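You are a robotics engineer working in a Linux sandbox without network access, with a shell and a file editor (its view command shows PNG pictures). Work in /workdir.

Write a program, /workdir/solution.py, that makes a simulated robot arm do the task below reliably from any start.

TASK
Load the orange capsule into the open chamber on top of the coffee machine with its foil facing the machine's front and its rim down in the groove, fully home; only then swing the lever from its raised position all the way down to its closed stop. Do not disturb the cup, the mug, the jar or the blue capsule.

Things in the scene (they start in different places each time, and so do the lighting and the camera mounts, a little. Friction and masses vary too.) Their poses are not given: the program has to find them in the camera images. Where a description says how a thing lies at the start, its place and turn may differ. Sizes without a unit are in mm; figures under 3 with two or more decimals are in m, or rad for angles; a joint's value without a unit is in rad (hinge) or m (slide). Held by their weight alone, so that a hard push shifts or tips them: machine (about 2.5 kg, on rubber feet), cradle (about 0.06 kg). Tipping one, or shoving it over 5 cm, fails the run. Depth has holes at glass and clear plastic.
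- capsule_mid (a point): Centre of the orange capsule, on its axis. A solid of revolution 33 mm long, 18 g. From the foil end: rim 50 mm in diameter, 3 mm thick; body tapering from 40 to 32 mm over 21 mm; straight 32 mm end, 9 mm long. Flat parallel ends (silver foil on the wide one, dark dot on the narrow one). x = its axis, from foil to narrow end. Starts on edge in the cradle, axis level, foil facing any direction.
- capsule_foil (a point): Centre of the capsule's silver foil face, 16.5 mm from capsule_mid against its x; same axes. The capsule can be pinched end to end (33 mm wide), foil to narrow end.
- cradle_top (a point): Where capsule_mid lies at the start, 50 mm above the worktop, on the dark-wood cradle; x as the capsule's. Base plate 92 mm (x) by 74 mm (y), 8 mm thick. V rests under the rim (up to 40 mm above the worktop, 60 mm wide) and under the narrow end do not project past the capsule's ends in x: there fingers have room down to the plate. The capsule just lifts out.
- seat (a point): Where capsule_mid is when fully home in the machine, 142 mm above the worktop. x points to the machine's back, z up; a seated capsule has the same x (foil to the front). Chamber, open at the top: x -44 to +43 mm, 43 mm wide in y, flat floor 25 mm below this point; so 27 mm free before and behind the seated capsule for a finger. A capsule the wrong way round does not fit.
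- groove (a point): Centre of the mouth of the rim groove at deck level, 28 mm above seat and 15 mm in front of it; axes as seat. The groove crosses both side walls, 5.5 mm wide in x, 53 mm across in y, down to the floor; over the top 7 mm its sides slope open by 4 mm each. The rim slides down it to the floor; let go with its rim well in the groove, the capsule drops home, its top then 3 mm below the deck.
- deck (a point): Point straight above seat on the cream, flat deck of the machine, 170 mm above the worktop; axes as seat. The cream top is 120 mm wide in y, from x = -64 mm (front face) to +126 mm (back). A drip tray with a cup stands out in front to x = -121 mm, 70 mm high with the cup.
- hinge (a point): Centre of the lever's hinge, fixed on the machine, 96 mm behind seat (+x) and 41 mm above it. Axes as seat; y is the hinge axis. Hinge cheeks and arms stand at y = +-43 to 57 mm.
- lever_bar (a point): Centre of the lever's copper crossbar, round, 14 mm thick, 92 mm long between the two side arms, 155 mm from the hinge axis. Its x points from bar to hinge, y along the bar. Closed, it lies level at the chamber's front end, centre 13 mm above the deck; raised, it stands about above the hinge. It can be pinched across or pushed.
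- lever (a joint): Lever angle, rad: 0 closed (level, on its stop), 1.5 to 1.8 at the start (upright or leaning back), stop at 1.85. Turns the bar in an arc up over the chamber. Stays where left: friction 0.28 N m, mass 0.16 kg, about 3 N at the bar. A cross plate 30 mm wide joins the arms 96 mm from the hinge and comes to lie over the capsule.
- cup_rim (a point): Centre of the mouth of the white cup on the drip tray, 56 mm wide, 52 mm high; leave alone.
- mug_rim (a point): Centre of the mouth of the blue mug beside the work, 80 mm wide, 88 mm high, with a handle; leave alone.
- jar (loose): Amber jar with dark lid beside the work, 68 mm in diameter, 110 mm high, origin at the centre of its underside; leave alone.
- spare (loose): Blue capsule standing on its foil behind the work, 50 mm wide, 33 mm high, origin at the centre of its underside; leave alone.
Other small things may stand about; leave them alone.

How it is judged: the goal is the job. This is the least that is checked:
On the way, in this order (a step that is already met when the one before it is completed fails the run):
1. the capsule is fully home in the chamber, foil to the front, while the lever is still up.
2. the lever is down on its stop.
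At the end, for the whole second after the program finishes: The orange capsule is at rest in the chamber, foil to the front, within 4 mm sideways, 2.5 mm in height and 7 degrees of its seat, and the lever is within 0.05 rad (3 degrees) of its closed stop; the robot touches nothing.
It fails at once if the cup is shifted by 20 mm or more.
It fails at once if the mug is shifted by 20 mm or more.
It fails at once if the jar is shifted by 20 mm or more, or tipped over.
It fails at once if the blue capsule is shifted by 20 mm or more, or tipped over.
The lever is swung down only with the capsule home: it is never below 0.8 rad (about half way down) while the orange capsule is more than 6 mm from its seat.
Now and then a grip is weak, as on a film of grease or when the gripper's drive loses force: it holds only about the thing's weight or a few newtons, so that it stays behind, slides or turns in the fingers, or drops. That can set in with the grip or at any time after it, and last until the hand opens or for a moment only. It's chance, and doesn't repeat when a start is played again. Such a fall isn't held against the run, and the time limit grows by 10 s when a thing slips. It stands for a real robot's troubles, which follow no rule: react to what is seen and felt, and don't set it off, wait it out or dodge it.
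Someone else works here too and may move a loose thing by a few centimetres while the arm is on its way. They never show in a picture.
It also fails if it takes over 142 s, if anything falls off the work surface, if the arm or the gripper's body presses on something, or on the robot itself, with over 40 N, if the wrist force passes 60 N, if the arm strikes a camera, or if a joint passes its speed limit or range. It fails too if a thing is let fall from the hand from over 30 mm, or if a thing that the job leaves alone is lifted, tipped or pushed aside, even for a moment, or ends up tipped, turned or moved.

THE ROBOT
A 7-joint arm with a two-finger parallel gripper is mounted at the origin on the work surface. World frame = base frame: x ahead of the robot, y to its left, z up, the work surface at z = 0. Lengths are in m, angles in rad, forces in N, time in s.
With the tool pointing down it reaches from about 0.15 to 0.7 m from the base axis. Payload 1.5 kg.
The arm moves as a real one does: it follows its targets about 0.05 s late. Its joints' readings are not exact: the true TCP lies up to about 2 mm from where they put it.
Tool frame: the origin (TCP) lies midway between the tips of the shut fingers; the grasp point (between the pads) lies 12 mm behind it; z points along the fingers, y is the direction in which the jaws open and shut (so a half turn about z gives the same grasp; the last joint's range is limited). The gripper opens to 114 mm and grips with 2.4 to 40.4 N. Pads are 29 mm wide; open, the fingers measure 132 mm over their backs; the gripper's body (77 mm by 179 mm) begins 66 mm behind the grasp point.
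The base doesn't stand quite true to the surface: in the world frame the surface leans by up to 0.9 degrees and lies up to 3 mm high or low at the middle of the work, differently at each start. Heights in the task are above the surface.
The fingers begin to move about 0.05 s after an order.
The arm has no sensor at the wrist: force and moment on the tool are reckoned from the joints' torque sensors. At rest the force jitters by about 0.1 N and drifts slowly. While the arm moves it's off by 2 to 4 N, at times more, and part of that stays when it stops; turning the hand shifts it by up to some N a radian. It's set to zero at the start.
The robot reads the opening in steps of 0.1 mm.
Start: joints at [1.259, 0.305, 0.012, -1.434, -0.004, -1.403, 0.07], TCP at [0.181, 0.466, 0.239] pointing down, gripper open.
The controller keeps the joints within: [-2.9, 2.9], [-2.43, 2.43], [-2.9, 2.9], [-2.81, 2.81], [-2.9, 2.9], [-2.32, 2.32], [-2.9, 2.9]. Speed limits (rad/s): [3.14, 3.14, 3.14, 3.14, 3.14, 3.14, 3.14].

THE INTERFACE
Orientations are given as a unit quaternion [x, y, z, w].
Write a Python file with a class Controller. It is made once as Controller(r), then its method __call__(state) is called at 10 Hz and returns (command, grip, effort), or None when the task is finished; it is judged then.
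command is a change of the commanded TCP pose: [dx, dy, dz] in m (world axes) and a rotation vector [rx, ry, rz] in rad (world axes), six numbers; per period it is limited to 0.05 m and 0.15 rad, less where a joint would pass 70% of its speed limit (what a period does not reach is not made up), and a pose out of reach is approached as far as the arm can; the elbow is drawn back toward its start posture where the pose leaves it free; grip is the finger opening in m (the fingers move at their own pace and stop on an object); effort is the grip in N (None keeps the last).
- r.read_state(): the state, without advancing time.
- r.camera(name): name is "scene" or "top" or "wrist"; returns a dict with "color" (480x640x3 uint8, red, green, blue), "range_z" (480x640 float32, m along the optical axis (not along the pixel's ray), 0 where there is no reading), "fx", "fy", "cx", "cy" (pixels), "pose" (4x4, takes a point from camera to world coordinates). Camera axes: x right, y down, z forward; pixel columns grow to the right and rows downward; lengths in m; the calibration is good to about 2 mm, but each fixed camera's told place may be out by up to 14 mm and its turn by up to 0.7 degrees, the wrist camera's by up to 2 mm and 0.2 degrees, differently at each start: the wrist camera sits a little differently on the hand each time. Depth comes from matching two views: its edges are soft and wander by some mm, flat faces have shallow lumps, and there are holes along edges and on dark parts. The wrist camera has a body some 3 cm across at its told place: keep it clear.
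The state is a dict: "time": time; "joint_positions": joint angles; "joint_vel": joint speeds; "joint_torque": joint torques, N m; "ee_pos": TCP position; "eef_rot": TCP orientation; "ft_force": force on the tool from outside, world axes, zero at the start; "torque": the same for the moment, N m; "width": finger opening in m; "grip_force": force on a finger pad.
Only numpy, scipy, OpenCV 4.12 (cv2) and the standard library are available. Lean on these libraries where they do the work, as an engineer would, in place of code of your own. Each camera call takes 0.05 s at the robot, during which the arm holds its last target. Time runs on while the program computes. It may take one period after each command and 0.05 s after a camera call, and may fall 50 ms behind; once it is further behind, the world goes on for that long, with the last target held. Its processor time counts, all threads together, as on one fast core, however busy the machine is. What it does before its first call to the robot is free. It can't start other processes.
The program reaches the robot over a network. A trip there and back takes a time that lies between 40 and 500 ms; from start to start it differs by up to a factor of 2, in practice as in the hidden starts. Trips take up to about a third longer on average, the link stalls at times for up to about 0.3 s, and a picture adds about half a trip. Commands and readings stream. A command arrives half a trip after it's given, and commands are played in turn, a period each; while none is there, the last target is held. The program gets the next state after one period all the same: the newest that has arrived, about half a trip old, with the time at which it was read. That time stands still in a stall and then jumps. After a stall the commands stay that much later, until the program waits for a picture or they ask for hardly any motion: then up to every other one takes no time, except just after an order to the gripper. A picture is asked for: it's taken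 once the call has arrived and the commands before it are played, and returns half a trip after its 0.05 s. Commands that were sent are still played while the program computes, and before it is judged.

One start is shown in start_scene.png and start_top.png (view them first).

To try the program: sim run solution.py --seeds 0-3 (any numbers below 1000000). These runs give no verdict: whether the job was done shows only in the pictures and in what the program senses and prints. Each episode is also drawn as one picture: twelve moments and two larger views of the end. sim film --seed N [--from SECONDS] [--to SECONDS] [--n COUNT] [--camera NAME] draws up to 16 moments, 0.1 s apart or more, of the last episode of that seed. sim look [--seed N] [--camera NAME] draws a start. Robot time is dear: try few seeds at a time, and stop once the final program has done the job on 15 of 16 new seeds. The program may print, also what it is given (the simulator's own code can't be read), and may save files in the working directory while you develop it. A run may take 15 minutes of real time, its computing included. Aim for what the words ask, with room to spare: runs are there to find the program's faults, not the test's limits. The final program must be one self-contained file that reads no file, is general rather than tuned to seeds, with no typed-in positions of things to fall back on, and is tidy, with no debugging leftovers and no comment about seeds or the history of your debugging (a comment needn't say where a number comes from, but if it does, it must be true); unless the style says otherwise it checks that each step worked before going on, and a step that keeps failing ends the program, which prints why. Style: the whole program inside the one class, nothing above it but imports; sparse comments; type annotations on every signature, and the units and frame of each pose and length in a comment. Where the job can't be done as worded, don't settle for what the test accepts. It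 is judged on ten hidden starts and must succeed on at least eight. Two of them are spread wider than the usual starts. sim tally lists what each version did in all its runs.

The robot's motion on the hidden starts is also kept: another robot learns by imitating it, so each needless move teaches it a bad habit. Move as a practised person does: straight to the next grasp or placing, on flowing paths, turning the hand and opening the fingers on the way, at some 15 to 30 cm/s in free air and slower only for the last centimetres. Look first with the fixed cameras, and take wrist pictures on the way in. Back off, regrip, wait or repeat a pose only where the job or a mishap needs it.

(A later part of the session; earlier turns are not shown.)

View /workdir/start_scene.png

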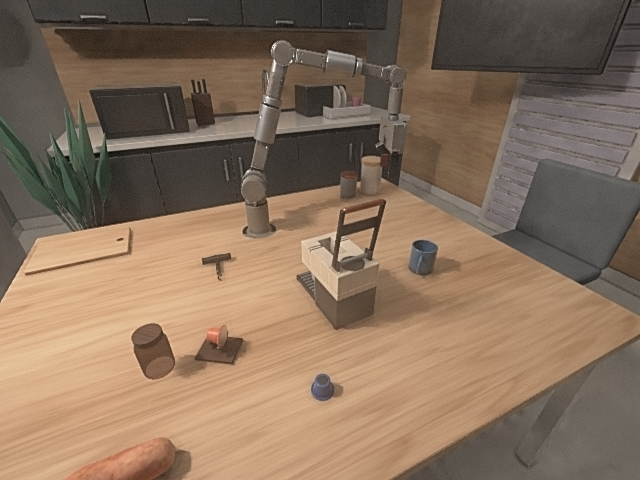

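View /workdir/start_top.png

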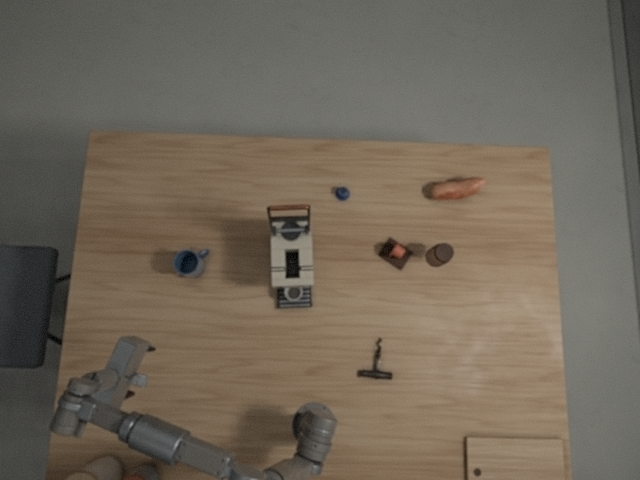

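```bash
cd /workdir; cat > solution.py <<'E'
from itertools import product
from types import SimpleNamespace
from typing import Any, Callable, Generator, Optional, Sequence

import cv2
import numpy as np
from scipy.ndimage import map_coordinates, uniform_filter1d
from scipy.optimize import least_squares, minimize
from scipy.spatial.transform import Rotation


class Controller:
    """Loads the orange capsule into the coffee machine, then pushes the lever shut.

    Units are m, rad, s and N; everything is in the world frame unless a comment names another.
    A pose is the TCP's [x, y, z, yaw, roll, pitch]; with no roll or pitch the tool points down.
    A frame is a 4x4 matrix, local to world. The machine frame is the seat's: x back, z up.
    A capsule is (centre, unit axis from foil to narrow end).
    """

    PERIOD = 0.1  # s
    FAST, NEAR, SLOW = 0.28, 0.13, 0.055  # m/s
    TURN_RATE = 1.3  # rad/s
    TRIES = 6

    EFFORT = 14.0  # N
    LENGTH = 0.033  # m, capsule end to end
    PICK_OPENING, RELEASE_OPENING = 0.066, 0.045  # m between the pads
    GRIP_DEPTH = 0.016  # m from the TCP back to the held capsule's axis
    STANDOFF = 0.085  # m back from a grasp along the tool, where the wrist camera looks

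    SEAT_HEIGHT = 0.142  # m above the worktop
    DECK = 0.028  # m, machine frame z
    HINGE = np.array([0.096, 0.0, 0.041])  # m, machine frame
    LEVER, BAR_RADIUS = 0.155, 0.007  # m

    # Centre and half size of body, bracket, camera and wrist; m, tool frame.
    HAND = np.array([[[0.0, 0.0, -0.137], [0.023, 0.090, 0.046]],
                     [[-0.038, 0.0, -0.110], [0.018, 0.020, 0.033]],
                     [[0.083, -0.014, -0.164], [0.018, 0.018, 0.018]],
                     [[0.0, 0.0, -0.265], [0.035, 0.035, 0.085]]])
    FINGER = 0.009  # m thick
    SHOULDER = np.array([0.0, 0.0, 0.202])  # m, world
    WRIST = 0.319  # m from the TCP back to the wrist joint
    STRETCH = (0.30, 0.775)  # m, comfortable range from shoulder to wrist joint

    def __init__(self, r: Any) -> None:
        self.robot = r
        self.state: dict = {}
        self.target = np.zeros(6)  # commanded pose
        self.home = np.zeros(6)  # start pose
        self.at_rest = False
        self.opening = self.PICK_OPENING
        self.machine: Optional[np.ndarray] = None  # frame
        self.lever = 0.0  # rad
        self.side = 1.0  # +1 if the held capsule's axis is the tool's y, -1 if against it
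        self.clutter = np.zeros((0, 3))  # m, world: points on the things to leave alone
        self.first_range: dict[str, np.ndarray] = {}
        self.steps = self._job()

    def __call__(self, state: dict) -> Optional[tuple[np.ndarray, float, float]]:
        self.state = state
        try:
            return next(self.steps, None)
        except RuntimeError as reason:
            print(f"Giving up: {reason}.")
            return None

    # The job. A step returns None if it worked, else what went wrong.

    def _job(self) -> Generator:
        self.target = self.home = self._measured_pose()
        capsule = self._survey()
        for attempt in range(self.TRIES):
            if attempt:
                capsule = yield from self._search()
            fault = (yield from self._pick(capsule, attempt > 0)) or (yield from self._load())
            if not fault:
                break
            print(f"Not loaded yet: {fault}.")
        else:
            raise RuntimeError(f"the capsule is not home after {self.TRIES} tries")
        for _ in range(3):
            fault = yield from self._close_lever()
            if not fault:
                print("The capsule is home and the lever is closed.")
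                return
            print(f"Not closed yet: {fault}.")
        raise RuntimeError("the lever does not reach its stop")

    def _survey(self) -> tuple[np.ndarray, np.ndarray]:
        """Finds machine, lever and clutter with the fixed cameras; returns the capsule."""
        top, scene = self._look("top"), self._look("scene")
        self._locate_machine(top)
        self._measure_lever(top, 0.09)
        sightings = [(view, self._spot_capsule(view)) for view in (top, scene)]
        sightings = [(view, centre) for view, centre in sightings if centre is not None]
        if not sightings:
            raise RuntimeError("the orange capsule is not in sight")
        centre = sightings[0][1]
        sightings = [s for s in sightings if np.linalg.norm(s[1] - centre) < 0.06]
        axes = self._level_axes(36)
        match = sum(self._match_outlines(view, spot, axes) for view, spot in sightings)

        points = top.points[self._loose(top) & (top.height < 0.15)]
        points = points[np.linalg.norm(points[:, :2] - centre[:2], axis=1) > 0.06]
        points = np.vstack([points, points * [1, 1, 0.5]])
        self.clutter = np.unique(np.round(points / 0.014), axis=0) * 0.014
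        self.first_range = {view.name: view.range_z for view in (top, scene)}
        return np.mean([spot for _, spot in sightings], axis=0), axes[match.argmax()]

    def _search(self) -> Generator:
        """Returns roughly where the capsule is after a mishap."""
        for arm_aside in (False, True):
            if arm_aside:
                yield from self._travel(self.home)
            for name in ("wrist", "top", "scene")[arm_aside:]:
                view = self._look(name)
                centre = self._spot_capsule(view)
                if centre is not None:
                    fit = self._fit_loose_capsule(view, centre) if name == "wrist" else None
                    return fit or (centre, self.machine[:3, 0])
        raise RuntimeError("the capsule is lost from sight")

    def _pick(self, capsule: tuple[np.ndarray, np.ndarray], may_roll: bool) -> Generator:
        grasp = self._plan_grasp(*capsule)
        seen = None
        for _ in range(5):
            self.opening = self.PICK_OPENING
            yield from self._travel(self._viewpoint(capsule[0], grasp))
            capsule = self._fit_loose_capsule(self._look("wrist"), capsule[0])
            if capsule is None:
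                return "the capsule is not where it was seen"
            still = not may_roll or (seen is not None and np.linalg.norm(capsule[0] - seen) < 0.003)
            seen = capsule[0]
            if abs(capsule[1][2]) > 0.85:
                return (yield from self._lay_down(*capsule))
            grasp = self._plan_grasp(*capsule)
            if grasp is None and still:
                return "there is no room for the hand around the capsule"
            if still:
                change = self._viewpoint(capsule[0], grasp) - self.target
                if np.linalg.norm(change[:3]) < 0.04 and np.linalg.norm(change[3:]) < 0.6:
                    break
        else:
            return "the capsule does not keep still"

        self.side, self.opening = grasp.side, grasp.opening
        above = self._backed_off(grasp.pose, 0.06)
        if (yield from self._move([above, grasp.pose], self.NEAR, self._force_guard(12.0))):
            yield from self._move([above], self.NEAR)
            return "the fingers met something on the way to the capsule"
        yield from self._pinch()
        if not self._holding():
            self.opening = grasp.opening
            yield from self._hold(3)
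            yield from self._move([above], self.NEAR)
            return "the fingers did not close on the capsule's ends"
        return None

    def _lay_down(self, centre: np.ndarray, axis: np.ndarray) -> Generator:
        yield from self._hold(1)
        return "the capsule stood on end"

    def _load(self) -> Generator:
        held = np.array([0.0, 0.0, -self.GRIP_DEPTH])  # m, tool frame
        hover = self._machine_pose([-0.04, 0.0, 0.088], self._lean(0.06), held)
        lift = self.target + [0, 0, 0.04, 0, 0, 0]
        if (yield from self._travel(hover, [lift], lambda: not self._holding())):
            return "the capsule slipped from the fingers"

        for _ in range(3):
            yield from self._hold(1)
            view = self._look("wrist")
            held = self._fit_held_capsule(view)
            if held is None or not self._holding():
                return "the capsule slipped from the fingers"
            self._locate_machine(view)
            # Heights of the capsule's centre above the seat; a leaning rim would bind lower down.
            heights = [0.066, 0.048, 0.025, 0.003 + 0.08 * self._lean(0.02)]
            path = [self._machine_pose([0.0, 0.0, h], self._lean(h), held) for h in heights]
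            blocked = self._force_guard(12.0)
            speeds = [self.NEAR, self.NEAR * 0.7, self.SLOW, self.SLOW]
            if not (yield from self._move(path, speeds, lambda: blocked() or not self._holding())):
                break
            if not self._holding():
                break
            yield from self._move([path[0], hover], self.NEAR)
        else:
            raise RuntimeError("the rim does not enter the groove")

        self.opening = self.RELEASE_OPENING
        yield from self._hold(2)
        view = yield from self._rise_to_lever()
        fit = self._fit_loose_capsule(view, self.machine[:3, 3], self.machine[:3, 0])
        if fit is None:
            return "the capsule is not in the chamber"
        offset = self._to_local(self.machine, fit[0])
        if np.any(np.abs(offset) > [0.004, 0.004, 0.003]) or fit[1] @ self.machine[:3, 0] < 0.98:
            return "the capsule is not fully home"
        return None

    def _rise_to_lever(self) -> Generator:
        """Leaves the chamber for a place ahead of the bar; returns a view of both."""
        out = self._machine_pose([-0.05 * self._lean(0.06), 0.0, 0.045], self._lean(0.06))
        bar = self._on_lever(self.lever, self.LEVER)
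        lean = self._reach_lean()
        past = self._machine_pose([min(bar[0] - 0.108, 0.0), 0.0, 0.13], max(lean / 2, self._lean(0.06)))
        ahead = self._machine_pose(bar + [-0.055, 0.0, 0.022], lean * 0.7)
        for pose in self._trajectory([out, past, ahead], [self.NEAR, self.FAST, self.FAST]):
            if pose[2] > out[2]:
                self.opening = 0.0
            yield self._command(pose)
        view = self._look("wrist")
        self._locate_machine(view)
        self._measure_lever(view, 0.142)
        return view

    def _close_lever(self) -> Generator:
        """The shut fingers draw the bar forward with their side and end on top of it."""
        start, lean = self.lever, self._reach_lean()
        angles = np.linspace(start + 0.06, 0.08, 24)
        arc = [self._push_pose(a, lean * np.clip((a - 0.3) / 1.2, 0, 1)) for a in angles]
        over = arc[0] + [0, 0, 0.036, 0, 0, 0]
        stop = self._push_pose(-0.005, 0.0)
        speeds = [0.2, self.NEAR, *np.interp(angles[1:], [0.08, 0.4], [0.08, 0.17]), 0.03]
        pressing = self._force_guard(10.0)
        if not (yield from self._move([over, *arc, stop], speeds, self._force_guard(25.0))):
            for _ in range(5):
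                yield from self._catch_up(pressing)
                if pressing():
                    break
                yield self._command(self.target - [0, 0, 0.0012, 0, 0, 0])
        yield from self._move([self.target + [0, 0, 0.05, 0, 0, 0]], 0.2)
        self._measure_lever(self._look("wrist"), 0.142)
        return None if self.lever < 0.03 else f"the lever stands at {self.lever:.2f} rad"

    # Planning

    def _plan_grasp(self, centre: np.ndarray, axis: np.ndarray) -> Optional[SimpleNamespace]:
        """The end-to-end pinch with room around it that needs the least turning."""
        obstacles = self._obstacles()
        options = []
        for side, pitch, opening, depth in product(
                (1.0, -1.0), (0.0, 0.3, -0.3, 0.6, -0.6),
                (self.PICK_OPENING, self.RELEASE_OPENING), (self.GRIP_DEPTH, 0.007)):
            yaw = self._unwrap(np.arctan2(axis[1], axis[0]) + side * np.pi / 2, centre)
            pose = self._backed_off(np.r_[centre, yaw, -side * np.arcsin(axis[2]), pitch], -depth)
            turning = 0.6 * abs(yaw - self.target[3]) + abs(self._loading_yaw(side) - yaw)
            cost = turning + 20 * abs(pitch) - 100 * opening - 100 * depth
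            options.append(SimpleNamespace(pose=pose, side=side, opening=opening, cost=cost))
        options = sorted((o for o in options if self._reachable(o.pose)), key=lambda o: o.cost)
        for margin, option in product((0.02, 0.004), options):
            body, fingers = self._clearance(option.pose[None], option.opening, obstacles)
            if body[0] > margin and fingers[0] > 0.002:
                return option
        return None

    def _viewpoint(self, centre: np.ndarray, grasp: Optional[SimpleNamespace]) -> np.ndarray:
        """A pose on the way in to the grasp, drawn toward the machine's front if the lever is near."""
        upright = np.r_[centre, self._loading_yaw(self.side), 0.0, 0.0]
        pose = self._backed_off(grasp.pose if grasp else upright, self.STANDOFF)
        away = np.r_[-self.machine[:2, 0], 0.6, 0, 0, 0]
        poses = pose + np.arange(0.0, 0.15, 0.01)[:, None] * away
        room = np.minimum(*self._clearance(poses, self.PICK_OPENING, self._obstacles()))
        return poses[np.minimum(room, 0.02).argmax()]

    def _lean(self, height: float) -> float:
        """Forward lean that keeps the hand off the lever, the capsule `height` m above the seat."""
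        points = np.array([self._on_lever(self.lever, radius) for radius in (0.085, 0.11, self.LEVER)])
        back, up = points[:, 0], points[:, 2] - height
        needed = self.HAND[0, 1, 1] + self.BAR_RADIUS + 0.003
        bottom, top = -self.HAND[0, 0, 2] + np.array([-1, 1]) * self.HAND[0, 1, 2] - self.GRIP_DEPTH
        beside = np.interp(up, [bottom - 0.015, bottom, top + 0.015, top + 0.03], [0, 1, 1, 0])
        return float(np.clip(np.max(beside * (needed - back) / up), 0.0, 0.125))

    def _reach_lean(self) -> float:
        """Least forward lean with which the fingers reach over and behind the bar."""
        for lean in np.arange(0.0, 0.7, 0.05):
            if self._reachable(self._push_pose(self.lever + 0.06, lean) + [0, 0, 0.036, 0, 0, 0]):
                return float(lean)
        raise RuntimeError("the lever is out of reach")

    def _push_pose(self, angle: float, lean: float) -> np.ndarray:
        """Pose at which the shut fingertips touch the bar with the lever at `angle`."""
        # The bar's centre goes round the tips' front edge; m ahead of and beyond the TCP.
        slope = angle + lean
        around = np.interp(slope, [0.35, 1.2], [0.0, np.pi / 2])
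        ahead = np.interp(slope, [0.1, 0.45], [0.003, self.FINGER]) + self.BAR_RADIUS * np.sin(around)
        beyond = np.interp(slope, [1.1, 1.6], [0.0, -0.009]) + self.BAR_RADIUS * np.cos(around)
        bar = self._on_lever(angle, self.LEVER)
        return self._machine_pose(bar, lean, [0.0, -self.side * ahead, beyond])

    def _on_lever(self, angle: float, radius: float) -> np.ndarray:
        """Point on the lever's centre line; m, machine frame."""
        return self.HINGE + radius * np.array([-np.cos(angle), 0.0, np.sin(angle)])

    def _loading_yaw(self, side: float) -> float:
        heading = np.arctan2(self.machine[1, 0], self.machine[0, 0])
        return self._unwrap(heading + side * np.pi / 2, self.machine[:3, 3])

    def _machine_pose(self, point: Sequence[float], lean: float,
                      carried: Sequence[float] = (0.0, 0.0, 0.0)) -> np.ndarray:
        """Pose, jaws along the chamber, that puts `carried` (m, tool) at `point` (m, machine)."""
        local = self._frame(np.array([0, 0, 0, self.side * np.pi / 2, -self.side * lean, 0]))
        local[:3, 3] = point - local[:3, :3] @ carried
        return self._pose(self.machine @ local)

    def _reachable(self, pose: np.ndarray) -> bool:
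        wrist = self._backed_off(pose, self.WRIST)[:3]
        twist = pose[3] - np.arctan2(wrist[1], wrist[0])
        return self.STRETCH[0] < np.linalg.norm(wrist - self.SHOULDER) < self.STRETCH[1] and abs(twist) < 2.6

    def _obstacles(self) -> np.ndarray:
        """Points on the machine, its lever, the cup and the clutter; m, world."""
        def block(*spans: tuple[float, float, int]) -> np.ndarray:
            return np.array(list(product(*(np.linspace(*span) for span in spans))))

        # m, machine frame
        deck = block((-0.064, 0.126, 14), (-0.06, 0.06, 9), (self.DECK, self.DECK, 1))
        deck = deck[(np.abs(deck[:, 0]) > 0.044) | (np.abs(deck[:, 1]) > 0.022)]
        parts = [deck,
                 block((-0.044, 0.043, 2), (-0.02, 0.02, 5), (-0.02, self.DECK, 3)),
                 block((-0.044, 0.043, 11), (-0.0215, 0.0215, 2), (self.DECK, self.DECK, 1)),
                 block((-0.064, 0.126, 12), (-0.06, 0.06, 2), (-0.13, 0.005, 6)),
                 block((-0.064, 0.126, 2), (-0.045, 0.045, 6), (-0.13, 0.005, 6)),
                 block((-0.121, -0.075, 4), (-0.06, 0.06, 8), (-0.124, -0.124, 1)),
                 block((-0.105, -0.075, 3), (-0.028, 0.028, 4), (-0.1, -0.072, 2))]
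        across = block((0, 0, 1), (-0.055, 0.055, 9), (0, 0, 1))
        for radius in (0.0, 0.03, 0.055, 0.081, 0.111, 0.135, self.LEVER):
            parts += [self._on_lever(self.lever, radius) + across + [x, 0, 0] for x in (-0.007, 0.007)]
        return np.vstack([self._to_world(self.machine, np.vstack(parts)), self.clutter])

    def _finger_boxes(self, opening: float) -> np.ndarray:
        """Centre and half size of each finger; m, tool frame."""
        return np.array([[[0.0, side * (opening + self.FINGER) / 2, -0.047],
                          [0.0145, self.FINGER / 2, 0.047]] for side in (1, -1)])

    def _clearance(self, poses: np.ndarray, opening: float,
                   obstacles: np.ndarray) -> tuple[np.ndarray, np.ndarray]:
        """For each pose, the distance in m of hand and of fingers from obstacles and worktop."""
        boxes = np.vstack([self.HAND, self._finger_boxes(opening)])
        gaps = []
        for pose in poses:
            frame = self._frame(pose)
            local = self._to_local(frame, obstacles)
            local = local[(np.hypot(local[:, 0], local[:, 1]) < 0.15) & (local[:, 2] < 0.06)]
            gap = self._box_distance(local[:, None], boxes[:, 0], boxes[:, 1]).min(axis=0, initial=0.06)
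            heights = self._to_local(self.machine, self._to_world(frame, boxes[:, 0]))[:, 2]
            sag = boxes[:, 1] @ np.abs(self.machine[:3, 2] @ frame[:3, :3])
            gaps.append(np.minimum(gap, heights + self.SEAT_HEIGHT - sag))
        gaps = np.array(gaps)
        return gaps[:, :-2].min(axis=1), gaps[:, -2:].min(axis=1)

    # Motion

    def _travel(self, goal: np.ndarray, first: Sequence[np.ndarray] = (),
                stop: Optional[Callable[[], bool]] = None) -> Generator:
        """Moves through `first` and on to `goal` by the shortest curve that keeps clear."""
        self._resync()
        start = first[-1] if first else self.target
        if np.allclose(start, goal, atol=0.004):
            return False
        share = np.linspace(0, 1, 15)[:, None]
        ahead = self._to_local(self.machine, np.array([start[:3], goal[:3]]))
        curves = []
        for (early, late), rise, swerve in product(((0.33, 0.67), (0.0, 0.4), (0.6, 1.0), (0.0, 1.0)),
                                                   (None, 0.0, 0.05, 0.12), (0.0, 0.06, 0.14, 0.24)):
            knots = ahead[0] + np.outer([early, late], ahead[1] - ahead[0]) - [swerve, 0, 0]
            if rise is not None:
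                knots[:, 2] = ahead[:, 2].max() + rise
            a, b = self._to_world(self.machine, knots)
            points = ((1 - share) ** 3 * start[:3] + 3 * (1 - share) ** 2 * share * a
                      + 3 * (1 - share) * share ** 2 * b + share ** 3 * goal[:3])
            run = np.r_[0, np.cumsum(np.linalg.norm(np.diff(points, axis=0), axis=1) + 1e-6)]
            curves.append((run[-1], np.c_[points, start[3:] + np.outer(run / run[-1], (goal - start)[3:])], run))
        obstacles = self._obstacles()
        best, least = None, np.inf
        for length, curve, run in sorted(curves, key=lambda c: c[0]):
            if best is not None and not all(self._reachable(pose) for pose in curve[3:-3:2]):
                continue
            room = np.minimum(*self._clearance(curve, max(self.opening, self.LENGTH), obstacles))
            wanted = np.minimum(0.04, np.minimum(room[0] + 0.1 * run, room[-1] + 0.1 * (length - run)))
            shortfall = np.max(wanted - room)
            if shortfall < least - 0.002:
                best, least = curve, shortfall
            if least < 0.006:
                break
        speeds = [0.18] * len(first) + [self.FAST] * (len(best) - 1)
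        return (yield from self._move([*first, *best[1:]], speeds, stop))

    def _trajectory(self, path: Sequence[np.ndarray], speeds: float | Sequence[float]) -> np.ndarray:
        """One pose per period from the target through `path`, corners and speed changes blended."""
        self._resync()
        knots = np.array([self.target, *path])
        legs = np.diff(knots, axis=0)
        durations = np.maximum(np.linalg.norm(legs[:, :3], axis=1) / speeds,
                               np.linalg.norm(legs[:, 3:], axis=1) / self.TURN_RATE)
        times = np.r_[0, np.cumsum(durations + 1e-6)]
        ticks = (np.arange(int(np.ceil(times[-1] / self.PERIOD)) + 3) - 1) * self.PERIOD
        poses = np.column_stack([np.interp(ticks, times, column) for column in knots.T])
        return uniform_filter1d(poses, 4, axis=0, mode="nearest", origin=-1)

    def _move(self, path: Sequence[np.ndarray], speeds: float | Sequence[float],
              stop: Optional[Callable[[], bool]] = None) -> Generator:
        """Follows `path`; returns True if `stop` cut it short."""
        for pose in self._trajectory(path, speeds):
            yield self._command(pose)
            if stop and stop():
                return True
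        return False

    def _command(self, pose: np.ndarray) -> tuple[np.ndarray, float, float]:
        turn = Rotation.from_matrix(self._frame(pose)[:3, :3] @ self._frame(self.target)[:3, :3].T)
        change = np.r_[pose[:3] - self.target[:3], turn.as_rotvec()]
        self.target, self.at_rest = pose, False
        return change, self.opening, self.EFFORT

    def _resync(self) -> None:
        """Commands are relative, so the target is taken afresh while the arm rests after a picture."""
        if self.at_rest:
            self.state = self.robot.read_state()
            self.target = self._measured_pose()

    def _hold(self, periods: int) -> Generator:
        for _ in range(periods):
            yield self._command(self.target)

    def _catch_up(self, done: Callable[[], bool]) -> Generator:
        """Holds until `done` or until the readings can show the last command."""
        until = self.state["time"] + 0.7
        while self.state["time"] < until and not done():
            yield from self._hold(1)

    def _pinch(self) -> Generator:
        self.opening = 0.0
        until = self.state["time"] + 2.0
        while self.state["time"] < until and self.state["width"] > 0.02:
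            before = self.state
            yield from self._hold(1)
            steady = self.state["time"] > before["time"] and abs(self.state["width"] - before["width"]) < 0.0005
            if self.state["grip_force"] > 1.0 and (steady or self._holding()) or steady and self._holding():
                return

    def _holding(self) -> bool:
        return abs(self.state["width"] - self.LENGTH) < 0.003

    def _force_guard(self, limit: float) -> Callable[[], bool]:
        """A test of whether the force on the tool has since changed by more than `limit` N."""
        tare = self.state["ft_force"]
        return lambda: np.linalg.norm(self.state["ft_force"] - tare) > limit

    # Vision

    def _look(self, name: str) -> SimpleNamespace:
        """A picture with, for each pixel, its point (m, world) and height above the worktop (m)."""
        view = SimpleNamespace(name=name, **self.robot.camera(name))
        self.state, self.at_rest = self.robot.read_state(), True
        view.tool = self._frame(self._measured_pose())
        rows, columns = np.indices(view.range_z.shape, dtype=np.float32)
        rays = np.dstack([(columns - view.cx) / view.fx, (rows - view.cy) / view.fy, np.ones_like(rows)])
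        view.pose = np.array(view.pose, np.float32)
        view.rays = cv2.transform(rays.astype(np.float32), view.pose[:3, :3])
        view.points = view.rays * view.range_z[..., None] + view.pose[:3, 3]
        view.valid = view.range_z > 0

        sample = view.points[::5, ::5][view.valid[::5, ::5]]
        sample = sample[(np.abs(sample[:, 2]) < 0.045) & (np.hypot(sample[:, 0], sample[:, 1]) < 0.9)]
        if len(sample) < 100:
            raise RuntimeError(f"the {name} camera does not see the worktop")
        basis = np.c_[sample[:, :2], np.ones(len(sample))]
        plane = np.array([0.0, 0.0, np.median(sample[:, 2])])
        for tolerance in (0.015, 0.007, 0.004, 0.003):
            flat = np.abs(basis @ plane - sample[:, 2]) < tolerance
            plane = np.linalg.lstsq(basis[flat], sample[flat, 2], rcond=None)[0]
        view.height = view.points @ np.float32([-plane[0], -plane[1], 1]) - np.float32(plane[2])
        if name != "wrist":
            # A fixed camera's told height is less sure than the worktop's.
            error = np.median(sample[flat & (sample[:, 0] > 0.25), 2])
            view.points[..., 2] -= error
            view.pose[2, 3] -= error
            plane[2] -= error
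        view.plane = plane  # worktop z = plane . (x, y, 1)

        red, green, blue = cv2.split(cv2.GaussianBlur(view.color.astype(np.float32), (0, 0), 0.8))
        view.redness = (red - green) / (red + 20)
        view.orange = (view.redness > 0.29) & (green - blue > 0.05 * red)
        view.blue = blue > red
        return view

    def _locate_machine(self, view: SimpleNamespace) -> None:
        """Sets the machine frame from the deck's shape in depth, then from its edges in colour."""
        deck_height = self.SEAT_HEIGHT + self.DECK
        on_deck = view.valid & (np.abs(view.height - deck_height) < 0.008)
        evidence = on_deck.astype(np.float32) - (view.valid & (view.height < deck_height - 0.012))
        if self.machine is None:
            solid = cv2.morphologyEx(on_deck.astype(np.uint8), cv2.MORPH_OPEN, np.ones((3, 3)))
            count, labels, stats, _ = cv2.connectedComponentsWithStats(solid)
            if count < 2:
                raise RuntimeError("the machine is not in sight")
            centre = view.points[labels == 1 + stats[1:, cv2.CC_STAT_AREA].argmax()].mean(axis=0)
            headings, cell = np.arange(-np.pi, np.pi, 0.06), 0.003
        else:
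            centre = self.machine[:3, 3]
            headings = np.arctan2(self.machine[1, 0], self.machine[0, 0]) + np.linspace(-0.12, 0.12, 9)
            cell = 0.002

        def deck_frame(x: float, y: float, heading: float) -> np.ndarray:
            tilt = Rotation.from_rotvec([view.plane[1], -view.plane[0], 0])
            frame = np.eye(4)
            frame[:3, :3] = (tilt * Rotation.from_rotvec([0, 0, heading])).as_matrix()
            frame[:3, 3] = x, y, view.plane @ [x, y, 1] + deck_height
            return frame

        def grid(half: float) -> np.ndarray:
            line = np.arange(-round(half / cell), round(half / cell) + 1) * cell
            return np.dstack([*np.meshgrid(line, line), np.zeros((len(line), len(line)))])

        x, y, _ = np.moveaxis(grid(0.09), 2, 0)  # m, machine frame
        template = np.where((x > -0.064) & (np.abs(y) < 0.06), 1.0, -1.0).astype(np.float32)
        template[(np.abs(x + 0.0005) < 0.0435) & (np.abs(y) < 0.0215)] = -2.0
        field, matches = grid(0.18), []
        for heading in headings:
            points = self._to_world(deck_frame(*centre[:2], heading), field)
            seen = cv2.remap(evidence, self._project(view, points).astype(np.float32), None, cv2.INTER_LINEAR)
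            _, score, _, (column, row) = cv2.minMaxLoc(cv2.matchTemplate(seen, template, cv2.TM_CCORR))
            matches.append((score, *points[row + len(x) // 2, column + len(x) // 2, :2], heading))
        score, *rough = max(matches)
        if score < 0.3 * np.abs(template).sum():
            raise RuntimeError(f"the {view.name} camera does not show the machine's deck")

        # Edge points and their normals toward the cream side: the groove's dark slopes, and the
        # chamber's edge nearer the camera, behind which the dark floor shows.
        near = np.sign(self._to_local(deck_frame(*rough), view.pose[:3, 3])[1])
        edges = [([-0.015 + way * gap, wall * y, 0], [way * out, 0, 0])
                 for way, wall, (gap, out), y in product((1, -1), (1, -1), ((0.0065, 1), (0.003, -1)),
                                                         np.linspace(0.03, 0.056, 12))]
        edges += [([x, near * 0.0215, 0], [0, near, 0])
                  for x in np.linspace(-0.038, 0.036, 75) if abs(x + 0.015) > 0.009]
        spots, normals = np.array(edges).transpose(1, 0, 2)
        pixel = np.linalg.norm(view.pose[:3, 3] - deck_frame(*rough)[:3, 3]) / view.fx  # m
        grey = cv2.GaussianBlur(view.color[..., 1].astype(np.float32), (0, 0), max(0.0006 / pixel, 0.3))
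        hidden = cv2.dilate((view.valid & (view.height > deck_height + 0.012)).astype(np.float32), np.ones((11, 11)))

        def sample(image: np.ndarray, place: np.ndarray, points: np.ndarray) -> np.ndarray:
            pixels = self._project(view, self._to_world(deck_frame(*place), points))
            return map_coordinates(image, pixels.T[::-1], order=1, mode="nearest")

        shown = sample(hidden, rough, spots) == 0
        step = normals[shown] * np.clip(pixel, 0.001, 0.002)
        pairs = np.vstack([spots[shown] + step, spots[shown] - step])
        signs = np.repeat([-1.0, 1.0], shown.sum())

        def dullness(place: np.ndarray) -> float:
            return float(signs @ sample(grey, place, pairs))

        shifts = np.linspace(-1.5, 1.5, 7) * cell
        start = min((np.add(rough, [dx, dy, 0]) for dx, dy in product(shifts, shifts)), key=dullness)
        simplex = start + np.vstack([np.zeros(3), np.diag([0.001, 0.001, 0.02])])
        best = minimize(dullness, start, method="Nelder-Mead",
                        options={"initial_simplex": simplex, "xatol": 2e-4, "fatol": 5.0}).x
        self.machine = deck_frame(*best)
        self.machine[:3, 3] -= self.DECK * self.machine[:3, 2]

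    def _measure_lever(self, view: SimpleNamespace, beyond: float) -> None:
        """Sets the lever's angle from its parts that are more than `beyond` m from the hinge."""
        raised = view.valid & (view.height > self.SEAT_HEIGHT + self.DECK + 0.01)
        points, rays = view.points[raised], view.rays[raised]
        inside = points + 0.8 * self.BAR_RADIUS * rays / np.linalg.norm(rays, axis=1, keepdims=True)
        x, y, z = (self._to_local(self.machine, inside) - self.HINGE).T
        angles, radii = np.arctan2(z, -x), np.hypot(x, z)
        keep = (np.abs(y) < 0.055) & (radii > beyond) & (radii < self.LEVER + 0.015) & (angles < 2.0)
        angles = angles[keep][~self._on_hand(view, points[keep])]
        if len(angles) < 15:
            raise RuntimeError(f"the {view.name} camera does not show the lever")
        self.lever = float(np.median(angles))

    def _on_hand(self, view: SimpleNamespace, points: np.ndarray) -> np.ndarray:
        local = self._to_local(view.tool, points)
        slack = 0.005 if view.name == "wrist" else 0.03  # m
        carriages = [[[0.0, 0.0, -0.088], [0.02, 0.09, 0.012]]]  # m, tool frame
        found = np.zeros(len(points), bool)
        for centre, half in np.vstack([self.HAND, carriages, self._finger_boxes(self.state["width"])]):
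            found |= np.all(np.abs(local - centre) < half + slack, axis=1)
        return found

    def _loose(self, view: SimpleNamespace) -> np.ndarray:
        """Mask of what rises from the worktop and is neither machine nor robot."""
        mask = view.valid & (view.height > 0.014) & (view.height < 0.23)
        points = view.points[mask]
        x, y, z = self._to_local(self.machine, points).T
        slack = 0.006 if view.name == "wrist" else 0.02  # m
        within = (np.abs(y) < 0.06 + slack) & (x > -0.121 - slack) & (x < 0.126 + slack)
        lying_on = (x < 0.075) & (view.orange[mask] | (z > self.DECK + slack))
        reach = np.hypot(points[:, 0], points[:, 1])
        keep = (~within | lying_on) & (reach > 0.15) & (reach < 0.95)
        keep[keep] = ~self._on_hand(view, points[keep])
        mask[mask] = keep
        return mask

    def _spot_capsule(self, view: SimpleNamespace) -> Optional[np.ndarray]:
        """Centre (m, world) of the most orange loose thing of the capsule's size."""
        mask = self._loose(view) & ~view.blue
        if view.name in self.first_range:
            mask &= view.orange | (self.first_range[view.name] - view.range_z > 0.01)
        mask = cv2.morphologyEx(mask.astype(np.uint8), cv2.MORPH_CLOSE, np.ones((3, 3)))
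        count, labels, stats, _ = cv2.connectedComponentsWithStats(mask)
        best, most = None, 0.0
        for label in 1 + np.flatnonzero(stats[1:, cv2.CC_STAT_AREA] > 40):
            blob = (labels == label) & view.valid
            orange = blob & view.orange
            pixel_area = (np.median(view.range_z[blob]) / view.fx) ** 2  # m^2
            if 4e-4 < blob.sum() * pixel_area < 3.6e-3 and orange.sum() * pixel_area > most:
                most = orange.sum() * pixel_area
                ray = view.rays[blob].mean(axis=0)
                best = np.median(view.points[blob], axis=0) + 0.008 * ray / np.linalg.norm(ray)
        return best

    def _match_outlines(self, view: SimpleNamespace, centre: np.ndarray, axes: np.ndarray) -> np.ndarray:
        """For each axis, how well a drawing of the capsule's orange parts matches the picture."""
        middle = self._project(view, centre)
        red, green, _ = cv2.split(cv2.getRectSubPix(view.color, (44, 44), tuple(middle)).astype(np.float32))
        patch = np.maximum(red - 1.25 * green, 0)
        turns = np.linspace(0, 2 * np.pi, 24)[:, None]
        scores = []
        for axis in axes:
            ring = np.cos(turns) * np.cross(axis, [0, 0, 1]) + np.sin(turns) * [0, 0, 1]
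            # Rings (m along the axis, radius) of rim and body, then the foil or the dot.
            parts = [([(-0.0165, 0.025), (-0.0135, 0.025)], 1.0), ([(-0.0135, 0.02), (0.0075, 0.016)], 1.0),
                     ([(0.0075, 0.016), (0.0165, 0.016)], 1.0)]
            foil_shows = axis @ (centre - view.pose[:3, 3]) > 0
            parts.append(([(-0.0165, 0.024)] if foil_shows else [(0.0165, 0.009)], 0.0))
            drawing = np.zeros((128, 128), np.float32)
            for rings, shade in parts:
                points = np.vstack([centre + along * axis + radius * ring for along, radius in rings])
                pixels = np.round((self._project(view, points) - middle) * 4 + 64).astype(np.int32)
                cv2.fillConvexPoly(drawing, cv2.convexHull(pixels), shade)
            drawing = cv2.GaussianBlur(drawing, (0, 0), 3.5)[::2, ::2]
            scores.append(cv2.matchTemplate(cv2.resize(patch, None, fx=2, fy=2), drawing, cv2.TM_CCOEFF_NORMED).max())
        return np.array(scores)

    def _fit_loose_capsule(self, view: SimpleNamespace, near: np.ndarray,
                           likely: Optional[np.ndarray] = None) -> Optional[tuple[np.ndarray, np.ndarray]]:
        """The capsule in a wrist picture, looked for around `near` (m, world)."""
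        mask = self._loose(view) & ~view.blue
        mask[mask] = np.linalg.norm(view.points[mask] - near, axis=1) < 0.085
        count, labels, stats, _ = cv2.connectedComponentsWithStats(
            cv2.morphologyEx(mask.astype(np.uint8), cv2.MORPH_CLOSE, np.ones((5, 5))))
        blobs = [(labels == label) & mask for label in range(1, count) if stats[label, cv2.CC_STAT_AREA] > 300]
        level = self._level_axes(8)
        axes = [likely] if likely is not None else [*level, np.array([0, 0, 1.0]), np.array([0, 0, -1.0])]
        for blob in sorted(blobs, key=lambda b: np.linalg.norm(view.points[b].mean(axis=0) - near)):
            points = self._thin(view.points[blob], 150)
            ray = view.rays[blob].mean(axis=0)
            centre = np.median(points, axis=0) + 0.014 * ray / np.linalg.norm(ray)
            fits = [self._fit_shape(view, points, points[:0], centre, axis, 0.003) for axis in axes]
            fits = [self._refine_capsule(view, blob, *fit[1:]) for fit in sorted(fits, key=lambda f: f[0])[:2]]
            misfit, centre, axis = min(fits, key=lambda f: f[0])
            if misfit < 1.2:
                return centre, axis
        return None

    def _fit_held_capsule(self, view: SimpleNamespace) -> Optional[np.ndarray]:
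        """Centre (m, tool frame) of the held capsule; it shares the camera's error with the groove."""
        mask = view.orange & view.valid
        local = self._to_local(view.tool, view.points[mask])
        mask[mask] = np.all(np.abs(local - [0, 0, -0.01]) < [0.045, 0.02, 0.05], axis=1)
        if mask.sum() < 1500:
            return None
        centre = self._to_world(view.tool, np.array([0.0, 0.0, -self.GRIP_DEPTH]))
        axis = self.side * view.tool[:3, 1]
        points = self._thin(view.points[mask], 200)
        _, centre, _ = self._fit_shape(view, points, points[:0], centre, axis, 0.003, False)
        _, centre, _ = self._refine_capsule(view, mask, centre, axis, False)
        return self._to_local(view.tool, centre)

    def _refine_capsule(self, view: SimpleNamespace, blob: np.ndarray, centre: np.ndarray, axis: np.ndarray,
                        may_turn: bool = True) -> tuple[float, np.ndarray, np.ndarray]:
        """Fits depth and the orange outline together, since depth is soft at the edges."""
        def grown(mask: np.ndarray, size: int) -> np.ndarray:
            return cv2.dilate(mask.astype(np.uint8), np.ones((size, size), np.uint8)) > 0

        orange = (view.orange & grown(blob, 9)).astype(np.uint8)
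        contours, _ = cv2.findContours(orange, cv2.RETR_EXTERNAL, cv2.CHAIN_APPROX_NONE)
        outline = cv2.drawContours(np.zeros_like(orange), [c for c in contours if len(c) > 40], -1, 1) > 0
        behind = view.range_z > self._to_local(view.pose, centre)[2] + 0.022
        rays = self._thin(view.rays[outline & grown(behind, 9)], 100)
        return self._fit_shape(view, self._thin(view.points[blob], 300), rays, centre, axis, 0.001, may_turn)

    def _fit_shape(self, view: SimpleNamespace, points: np.ndarray, rays: np.ndarray, centre: np.ndarray,
                   axis: np.ndarray, scale: float, may_turn: bool = True) -> tuple[float, np.ndarray, np.ndarray]:
        """Misfit and capsule that `points` lie on and `rays` graze, to within about `scale` m."""
        eye = view.pose[:3, 3]
        rays = rays / np.linalg.norm(rays, axis=1, keepdims=True)
        ranges = (rays @ (centre - eye))[:, None] + np.linspace(-0.024, 0.024, 33)
        grazing = eye + rays[:, None] * ranges[..., None]
        sideways = np.linalg.svd(axis[None])[2][1:] / 0.02

        def moved(change: np.ndarray) -> tuple[np.ndarray, np.ndarray]:
            turned = axis + change[3:] @ sideways if may_turn else axis
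            return centre + change[:3], turned / np.linalg.norm(turned)

        def residuals(change: np.ndarray) -> np.ndarray:
            capsule = moved(change)
            gaps = self._capsule_distance(points, *capsule)
            if len(rays):
                gaps = np.r_[gaps, 2 * self._capsule_distance(grazing, *capsule).min(axis=1)]
            return gaps / scale

        fit = least_squares(residuals, np.zeros(5 if may_turn else 3), loss="cauchy", x_scale=0.005,
                            ftol=2e-3, max_nfev=15)
        return (2 * fit.cost / len(fit.fun), *moved(fit.x))

    # Geometry

    @staticmethod
    def _capsule_distance(points: np.ndarray, centre: np.ndarray, axis: np.ndarray) -> np.ndarray:
        """Approximate signed distance in m from the capsule's surface."""
        offset = points - centre
        along = offset @ axis
        radius = np.sqrt(np.maximum(np.einsum("...i,...i", offset, offset) - along ** 2, 0))
        body = np.maximum(np.abs(along) - 0.0165, radius - np.interp(along, [-0.0135, 0.0075], [0.02, 0.016]))
        return np.minimum(body, np.maximum(np.abs(along + 0.015) - 0.0015, radius - 0.025))

    @staticmethod
    def _box_distance(points: np.ndarray, centre: np.ndarray, half: np.ndarray) -> np.ndarray:
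        excess = np.abs(points - centre) - half
        return np.linalg.norm(np.maximum(excess, 0), axis=-1) + np.minimum(excess.max(axis=-1), 0)

    @staticmethod
    def _level_axes(count: int) -> np.ndarray:
        headings = np.arange(count) * 2 * np.pi / count
        return np.column_stack([np.cos(headings), np.sin(headings), np.zeros(count)])

    @staticmethod
    def _thin(rows: np.ndarray, count: int) -> np.ndarray:
        return rows[np.linspace(0, len(rows) - 1, min(count, len(rows))).astype(int)].astype(float)

    @staticmethod
    def _unwrap(yaw: float, position: np.ndarray) -> float:
        """The same yaw within a half turn of the arm's bearing, as the last joint needs it."""
        bearing = np.arctan2(position[1], position[0])
        return float(bearing + (yaw - bearing + np.pi) % (2 * np.pi) - np.pi)

    @staticmethod
    def _frame(pose: np.ndarray) -> np.ndarray:
        frame = np.eye(4)
        frame[:3, :3] = Rotation.from_euler("ZXY", pose[3:]).as_matrix() * [1, -1, -1]
        frame[:3, 3] = pose[:3]
        return frame

    def _pose(self, frame: np.ndarray) -> np.ndarray:
        yaw, roll, pitch = Rotation.from_matrix(frame[:3, :3] * [1, -1, -1]).as_euler("ZXY")
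        return np.r_[frame[:3, 3], self._unwrap(yaw, frame[:3, 3]), roll, pitch]

    def _measured_pose(self) -> np.ndarray:
        return self._pose(np.c_[Rotation.from_quat(self.state["eef_rot"]).as_matrix(), self.state["ee_pos"]])

    def _backed_off(self, pose: np.ndarray, distance: float) -> np.ndarray:
        """`pose` drawn back along the fingers by `distance` m."""
        return np.r_[pose[:3] - distance * self._frame(pose)[:3, 2], pose[3:]]

    @staticmethod
    def _to_world(frame: np.ndarray, points: np.ndarray) -> np.ndarray:
        return points @ frame[:3, :3].T + frame[:3, 3]

    @staticmethod
    def _to_local(frame: np.ndarray, points: np.ndarray) -> np.ndarray:
        return (points - frame[:3, 3]) @ frame[:3, :3]

    def _project(self, view: SimpleNamespace, points: np.ndarray) -> np.ndarray:
        """Pixel (column, row) of each point (m, world)."""
        local = self._to_local(view.pose, points)
        return local[..., :2] / local[..., 2:] * [view.fx, view.fy] + [view.cx, view.cy]
E
cat > dev/off.py <<'E'
import sys,time; sys.path.insert(0,'/workdir')
from u import *
from solution import Controller
np.set_printoptions(suppress=True,linewidth=170,precision=4)
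class Fake:
    def __init__(s,d): s.d=d
    def camera(s,n): return dict(s.d[n])
    def read_state(s): return s.d['st']
def mp(c): return np.r_[c.machine[:3,3],np.arctan2(c.machine[1,0],c.machine[0,0])]
def draw(c,v,cap,size=160,z=3):
    m=c._project(v,cap[0]); im=cv2.resize(cv2.getRectSubPix(v.color,(size,size),tuple(m))[:,:,::-1],None,fx=z,fy=z,interpolation=cv2.INTER_CUBIC)
    ms=cv2.resize(cv2.getRectSubPix(v.orange.astype('u1')*255,(size,size),tuple(m)),None,fx=z,fy=z)
    b=np.linalg.svd(cap[1][None])[2][1:]; t=np.linspace(0,6.283,50)[:,None]
    for a,r in((-.0165,.025),(-.0135,.025),(.0165,.016)):
        for p in (c._project(v,cap[0]+a*cap[1]+r*(np.cos(t)*b[0]+np.sin(t)*b[1]))-m)*z+size*z/2-.5: cv2.circle(im,tuple(np.round(p).astype(int)),1,(0,255,0),-1)
    return im,cv2.cvtColor(ms,cv2.COLOR_GRAY2BGR)
E
cat > dev/t1.py <<'E'
from off import *
ims=[]
for i in range(8):
    d=pickle.load(open(f'data/start{i}.pkl','rb')); c=Controller(Fake(d)); c.state=d['st']; c.target=c._measured_pose()
    t=time.process_time(); cap=c._survey(); t1=time.process_time()
    g=c._plan_grasp(*cap); n=len(list(c._travel(c._viewpoint(cap[0],g))))
    print(i,mp(c),round(c.lever,3),cap[0],np.degrees(np.arctan2(cap[1][1],cap[1][0])).round(),len(c.clutter),g.pose[3:],g.side,g.opening,n,round(t1-t,2),round(time.process_time()-t1,2))
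    c.first_range={}; col=[]
    for n in('top','scene'):
        v=c._look(n); s=c._spot_capsule(v); print('    ',s); col.append(draw(c,v,(cap[0] if s is None else s,cap[1]),40,6)[0])
    ims.append(np.vstack(col))
    if i in(2,3):
        for n,p,st,cmd in pickle.load(open(f'data/p_{39640 if i==2 else 78472}.pkl','rb'))[1]:
            if n!='wrist': continue
            c.robot=Fake({'wrist':p,'st':st}); t=time.process_time(); v=c._look('wrist')
            if cmd[2]<0.15:
                f=c._fit_loose_capsule(v,cap[0]); print('  fit',f,time.process_time()-t); globals().setdefault('w',[]).append(np.vstack(draw(c,v,f)))
            else:
                try: c._locate_machine(v); c._measure_lever(v,0.142 if cmd[2]>0.3 else 0.035)
                except RuntimeError as e: print(e)
                print('  ',mp(c),c.lever,time.process_time()-t)
cv2.imwrite('pics/g.png',np.vstack([np.hstack(ims),np.hstack(w)]))
E
OMP_NUM_THREADS=1 python3 dev/t1.py
```

View /workdir/pics/g.png

```text
0 [ 0.5893 -0.0695  0.1406 -0.3487] 1.725 [0.5212 0.1417 0.0217] -150.0 2034 [-1.0472 -0.      0.    ] 1.0 0.066 21 0.24 0.01
     [0.5212 0.1417 0.0217]
     [ 0.2992 -0.0032  0.0299]
1 [0.4822 0.111  0.1437 0.3158] 1.576 [ 0.5449 -0.0874  0.032 ] -10.0 1784 [ 1.3963 -0.      0.    ] 1.0 0.066 29 0.23 0.04
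     [ 0.5351 -0.0757  0.0165]
     [ 0.5547 -0.099   0.0474]
2 [ 0.4802 -0.1504  0.1392 -0.2885] 1.553 [0.5909 0.2162 0.0427] -160.0 1854 [-1.2217 -0.      0.    ] 1.0 0.066 22 0.22 0.01
     [0.6002 0.213  0.0345]
     [0.5816 0.2195 0.0508]
  fit (array([0.576 , 0.2138, 0.0503]), array([-0.9649, -0.2624, -0.0092])) 0.07959470199999985
  fit (array([0.576 , 0.214 , 0.0503]), array([-0.9633, -0.2684, -0.0074])) 0.05594962800000003
   [ 0.468  -0.148   0.1374 -0.2882] 1.4743415007968852 0.04332202299999999
   [ 0.4665 -0.1531  0.1376 -0.2875] 1.3380572753638627 0.04321642300000006
   [ 0.4662 -0.1532  0.1371 -0.2878] 1.5309137330026306 0.036400298
   [ 0.4659 -0.1523  0.1378 -0.288 ] 1.5417436476423567 0.039317610999999975
3 [0.5116 0.1987 0.1409 0.0586] 1.513 [ 0.3969 -0.1547  0.0327] -130.0 2214 [-0.6981 -0.      0.    ] 1.0 0.066 28 0.21 0.01
     [ 0.3945 -0.1614  0.0268]
     [ 0.3994 -0.1481  0.0385]
  fit (array([ 0.3932, -0.1475,  0.0448]), array([-0.6716, -0.7405, -0.0248])) 0.05874107299999998
  fit (array([ 0.3931, -0.1475,  0.0448]), array([-0.6667, -0.7451, -0.0188])) 0.051169220999999876
   [0.5093 0.2078 0.14   0.054 ] 1.4435059117440812 0.04149283200000009
   [0.5081 0.206  0.14   0.0569] 1.4656710508288657 0.041081581000000034
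   [0.5073 0.2055 0.1399 0.0572] 1.505916591178461 0.03858662000000024
   [0.5077 0.206  0.1409 0.0547] 1.5099212595824991 0.03942744099999995
4 [ 0.4897 -0.2235  0.1423 -0.3015] 1.63 [0.5943 0.1525 0.0368] -120.0 2160 [-0.5236 -0.      0.    ] 1.0 0.066 23 0.21 0.01
     [0.5922 0.1543 0.0286]
     [0.5964 0.1507 0.045 ]
5 [ 0.4407  0.224   0.1453 -0.1605] 1.791 [ 0.4412 -0.1784  0.0363] -160.0 2007 [1.9199 0.     0.    ] -1.0 0.066 29 0.21 0.02
     [ 0.438  -0.1727  0.03  ]
     [ 0.4444 -0.1841  0.0426]
6 [ 0.4342 -0.0868  0.1435 -0.0791] 1.548 [0.5055 0.1741 0.0342] -30.0 1632 [ 1.0472 -0.      0.    ] 1.0 0.066 20 0.21 0.01
     [0.503  0.1675 0.0223]
     [0.508  0.1807 0.0461]
7 [ 0.3469  0.2688  0.1423 -0.1834] 1.706 [ 0.5404 -0.2015  0.0383] 100.0 1867 [0.1745 0.     0.    ] -1.0 0.066 31 0.22 0.02
     [ 0.5461 -0.2063  0.034 ]
     [ 0.5348 -0.1967  0.0426]
```

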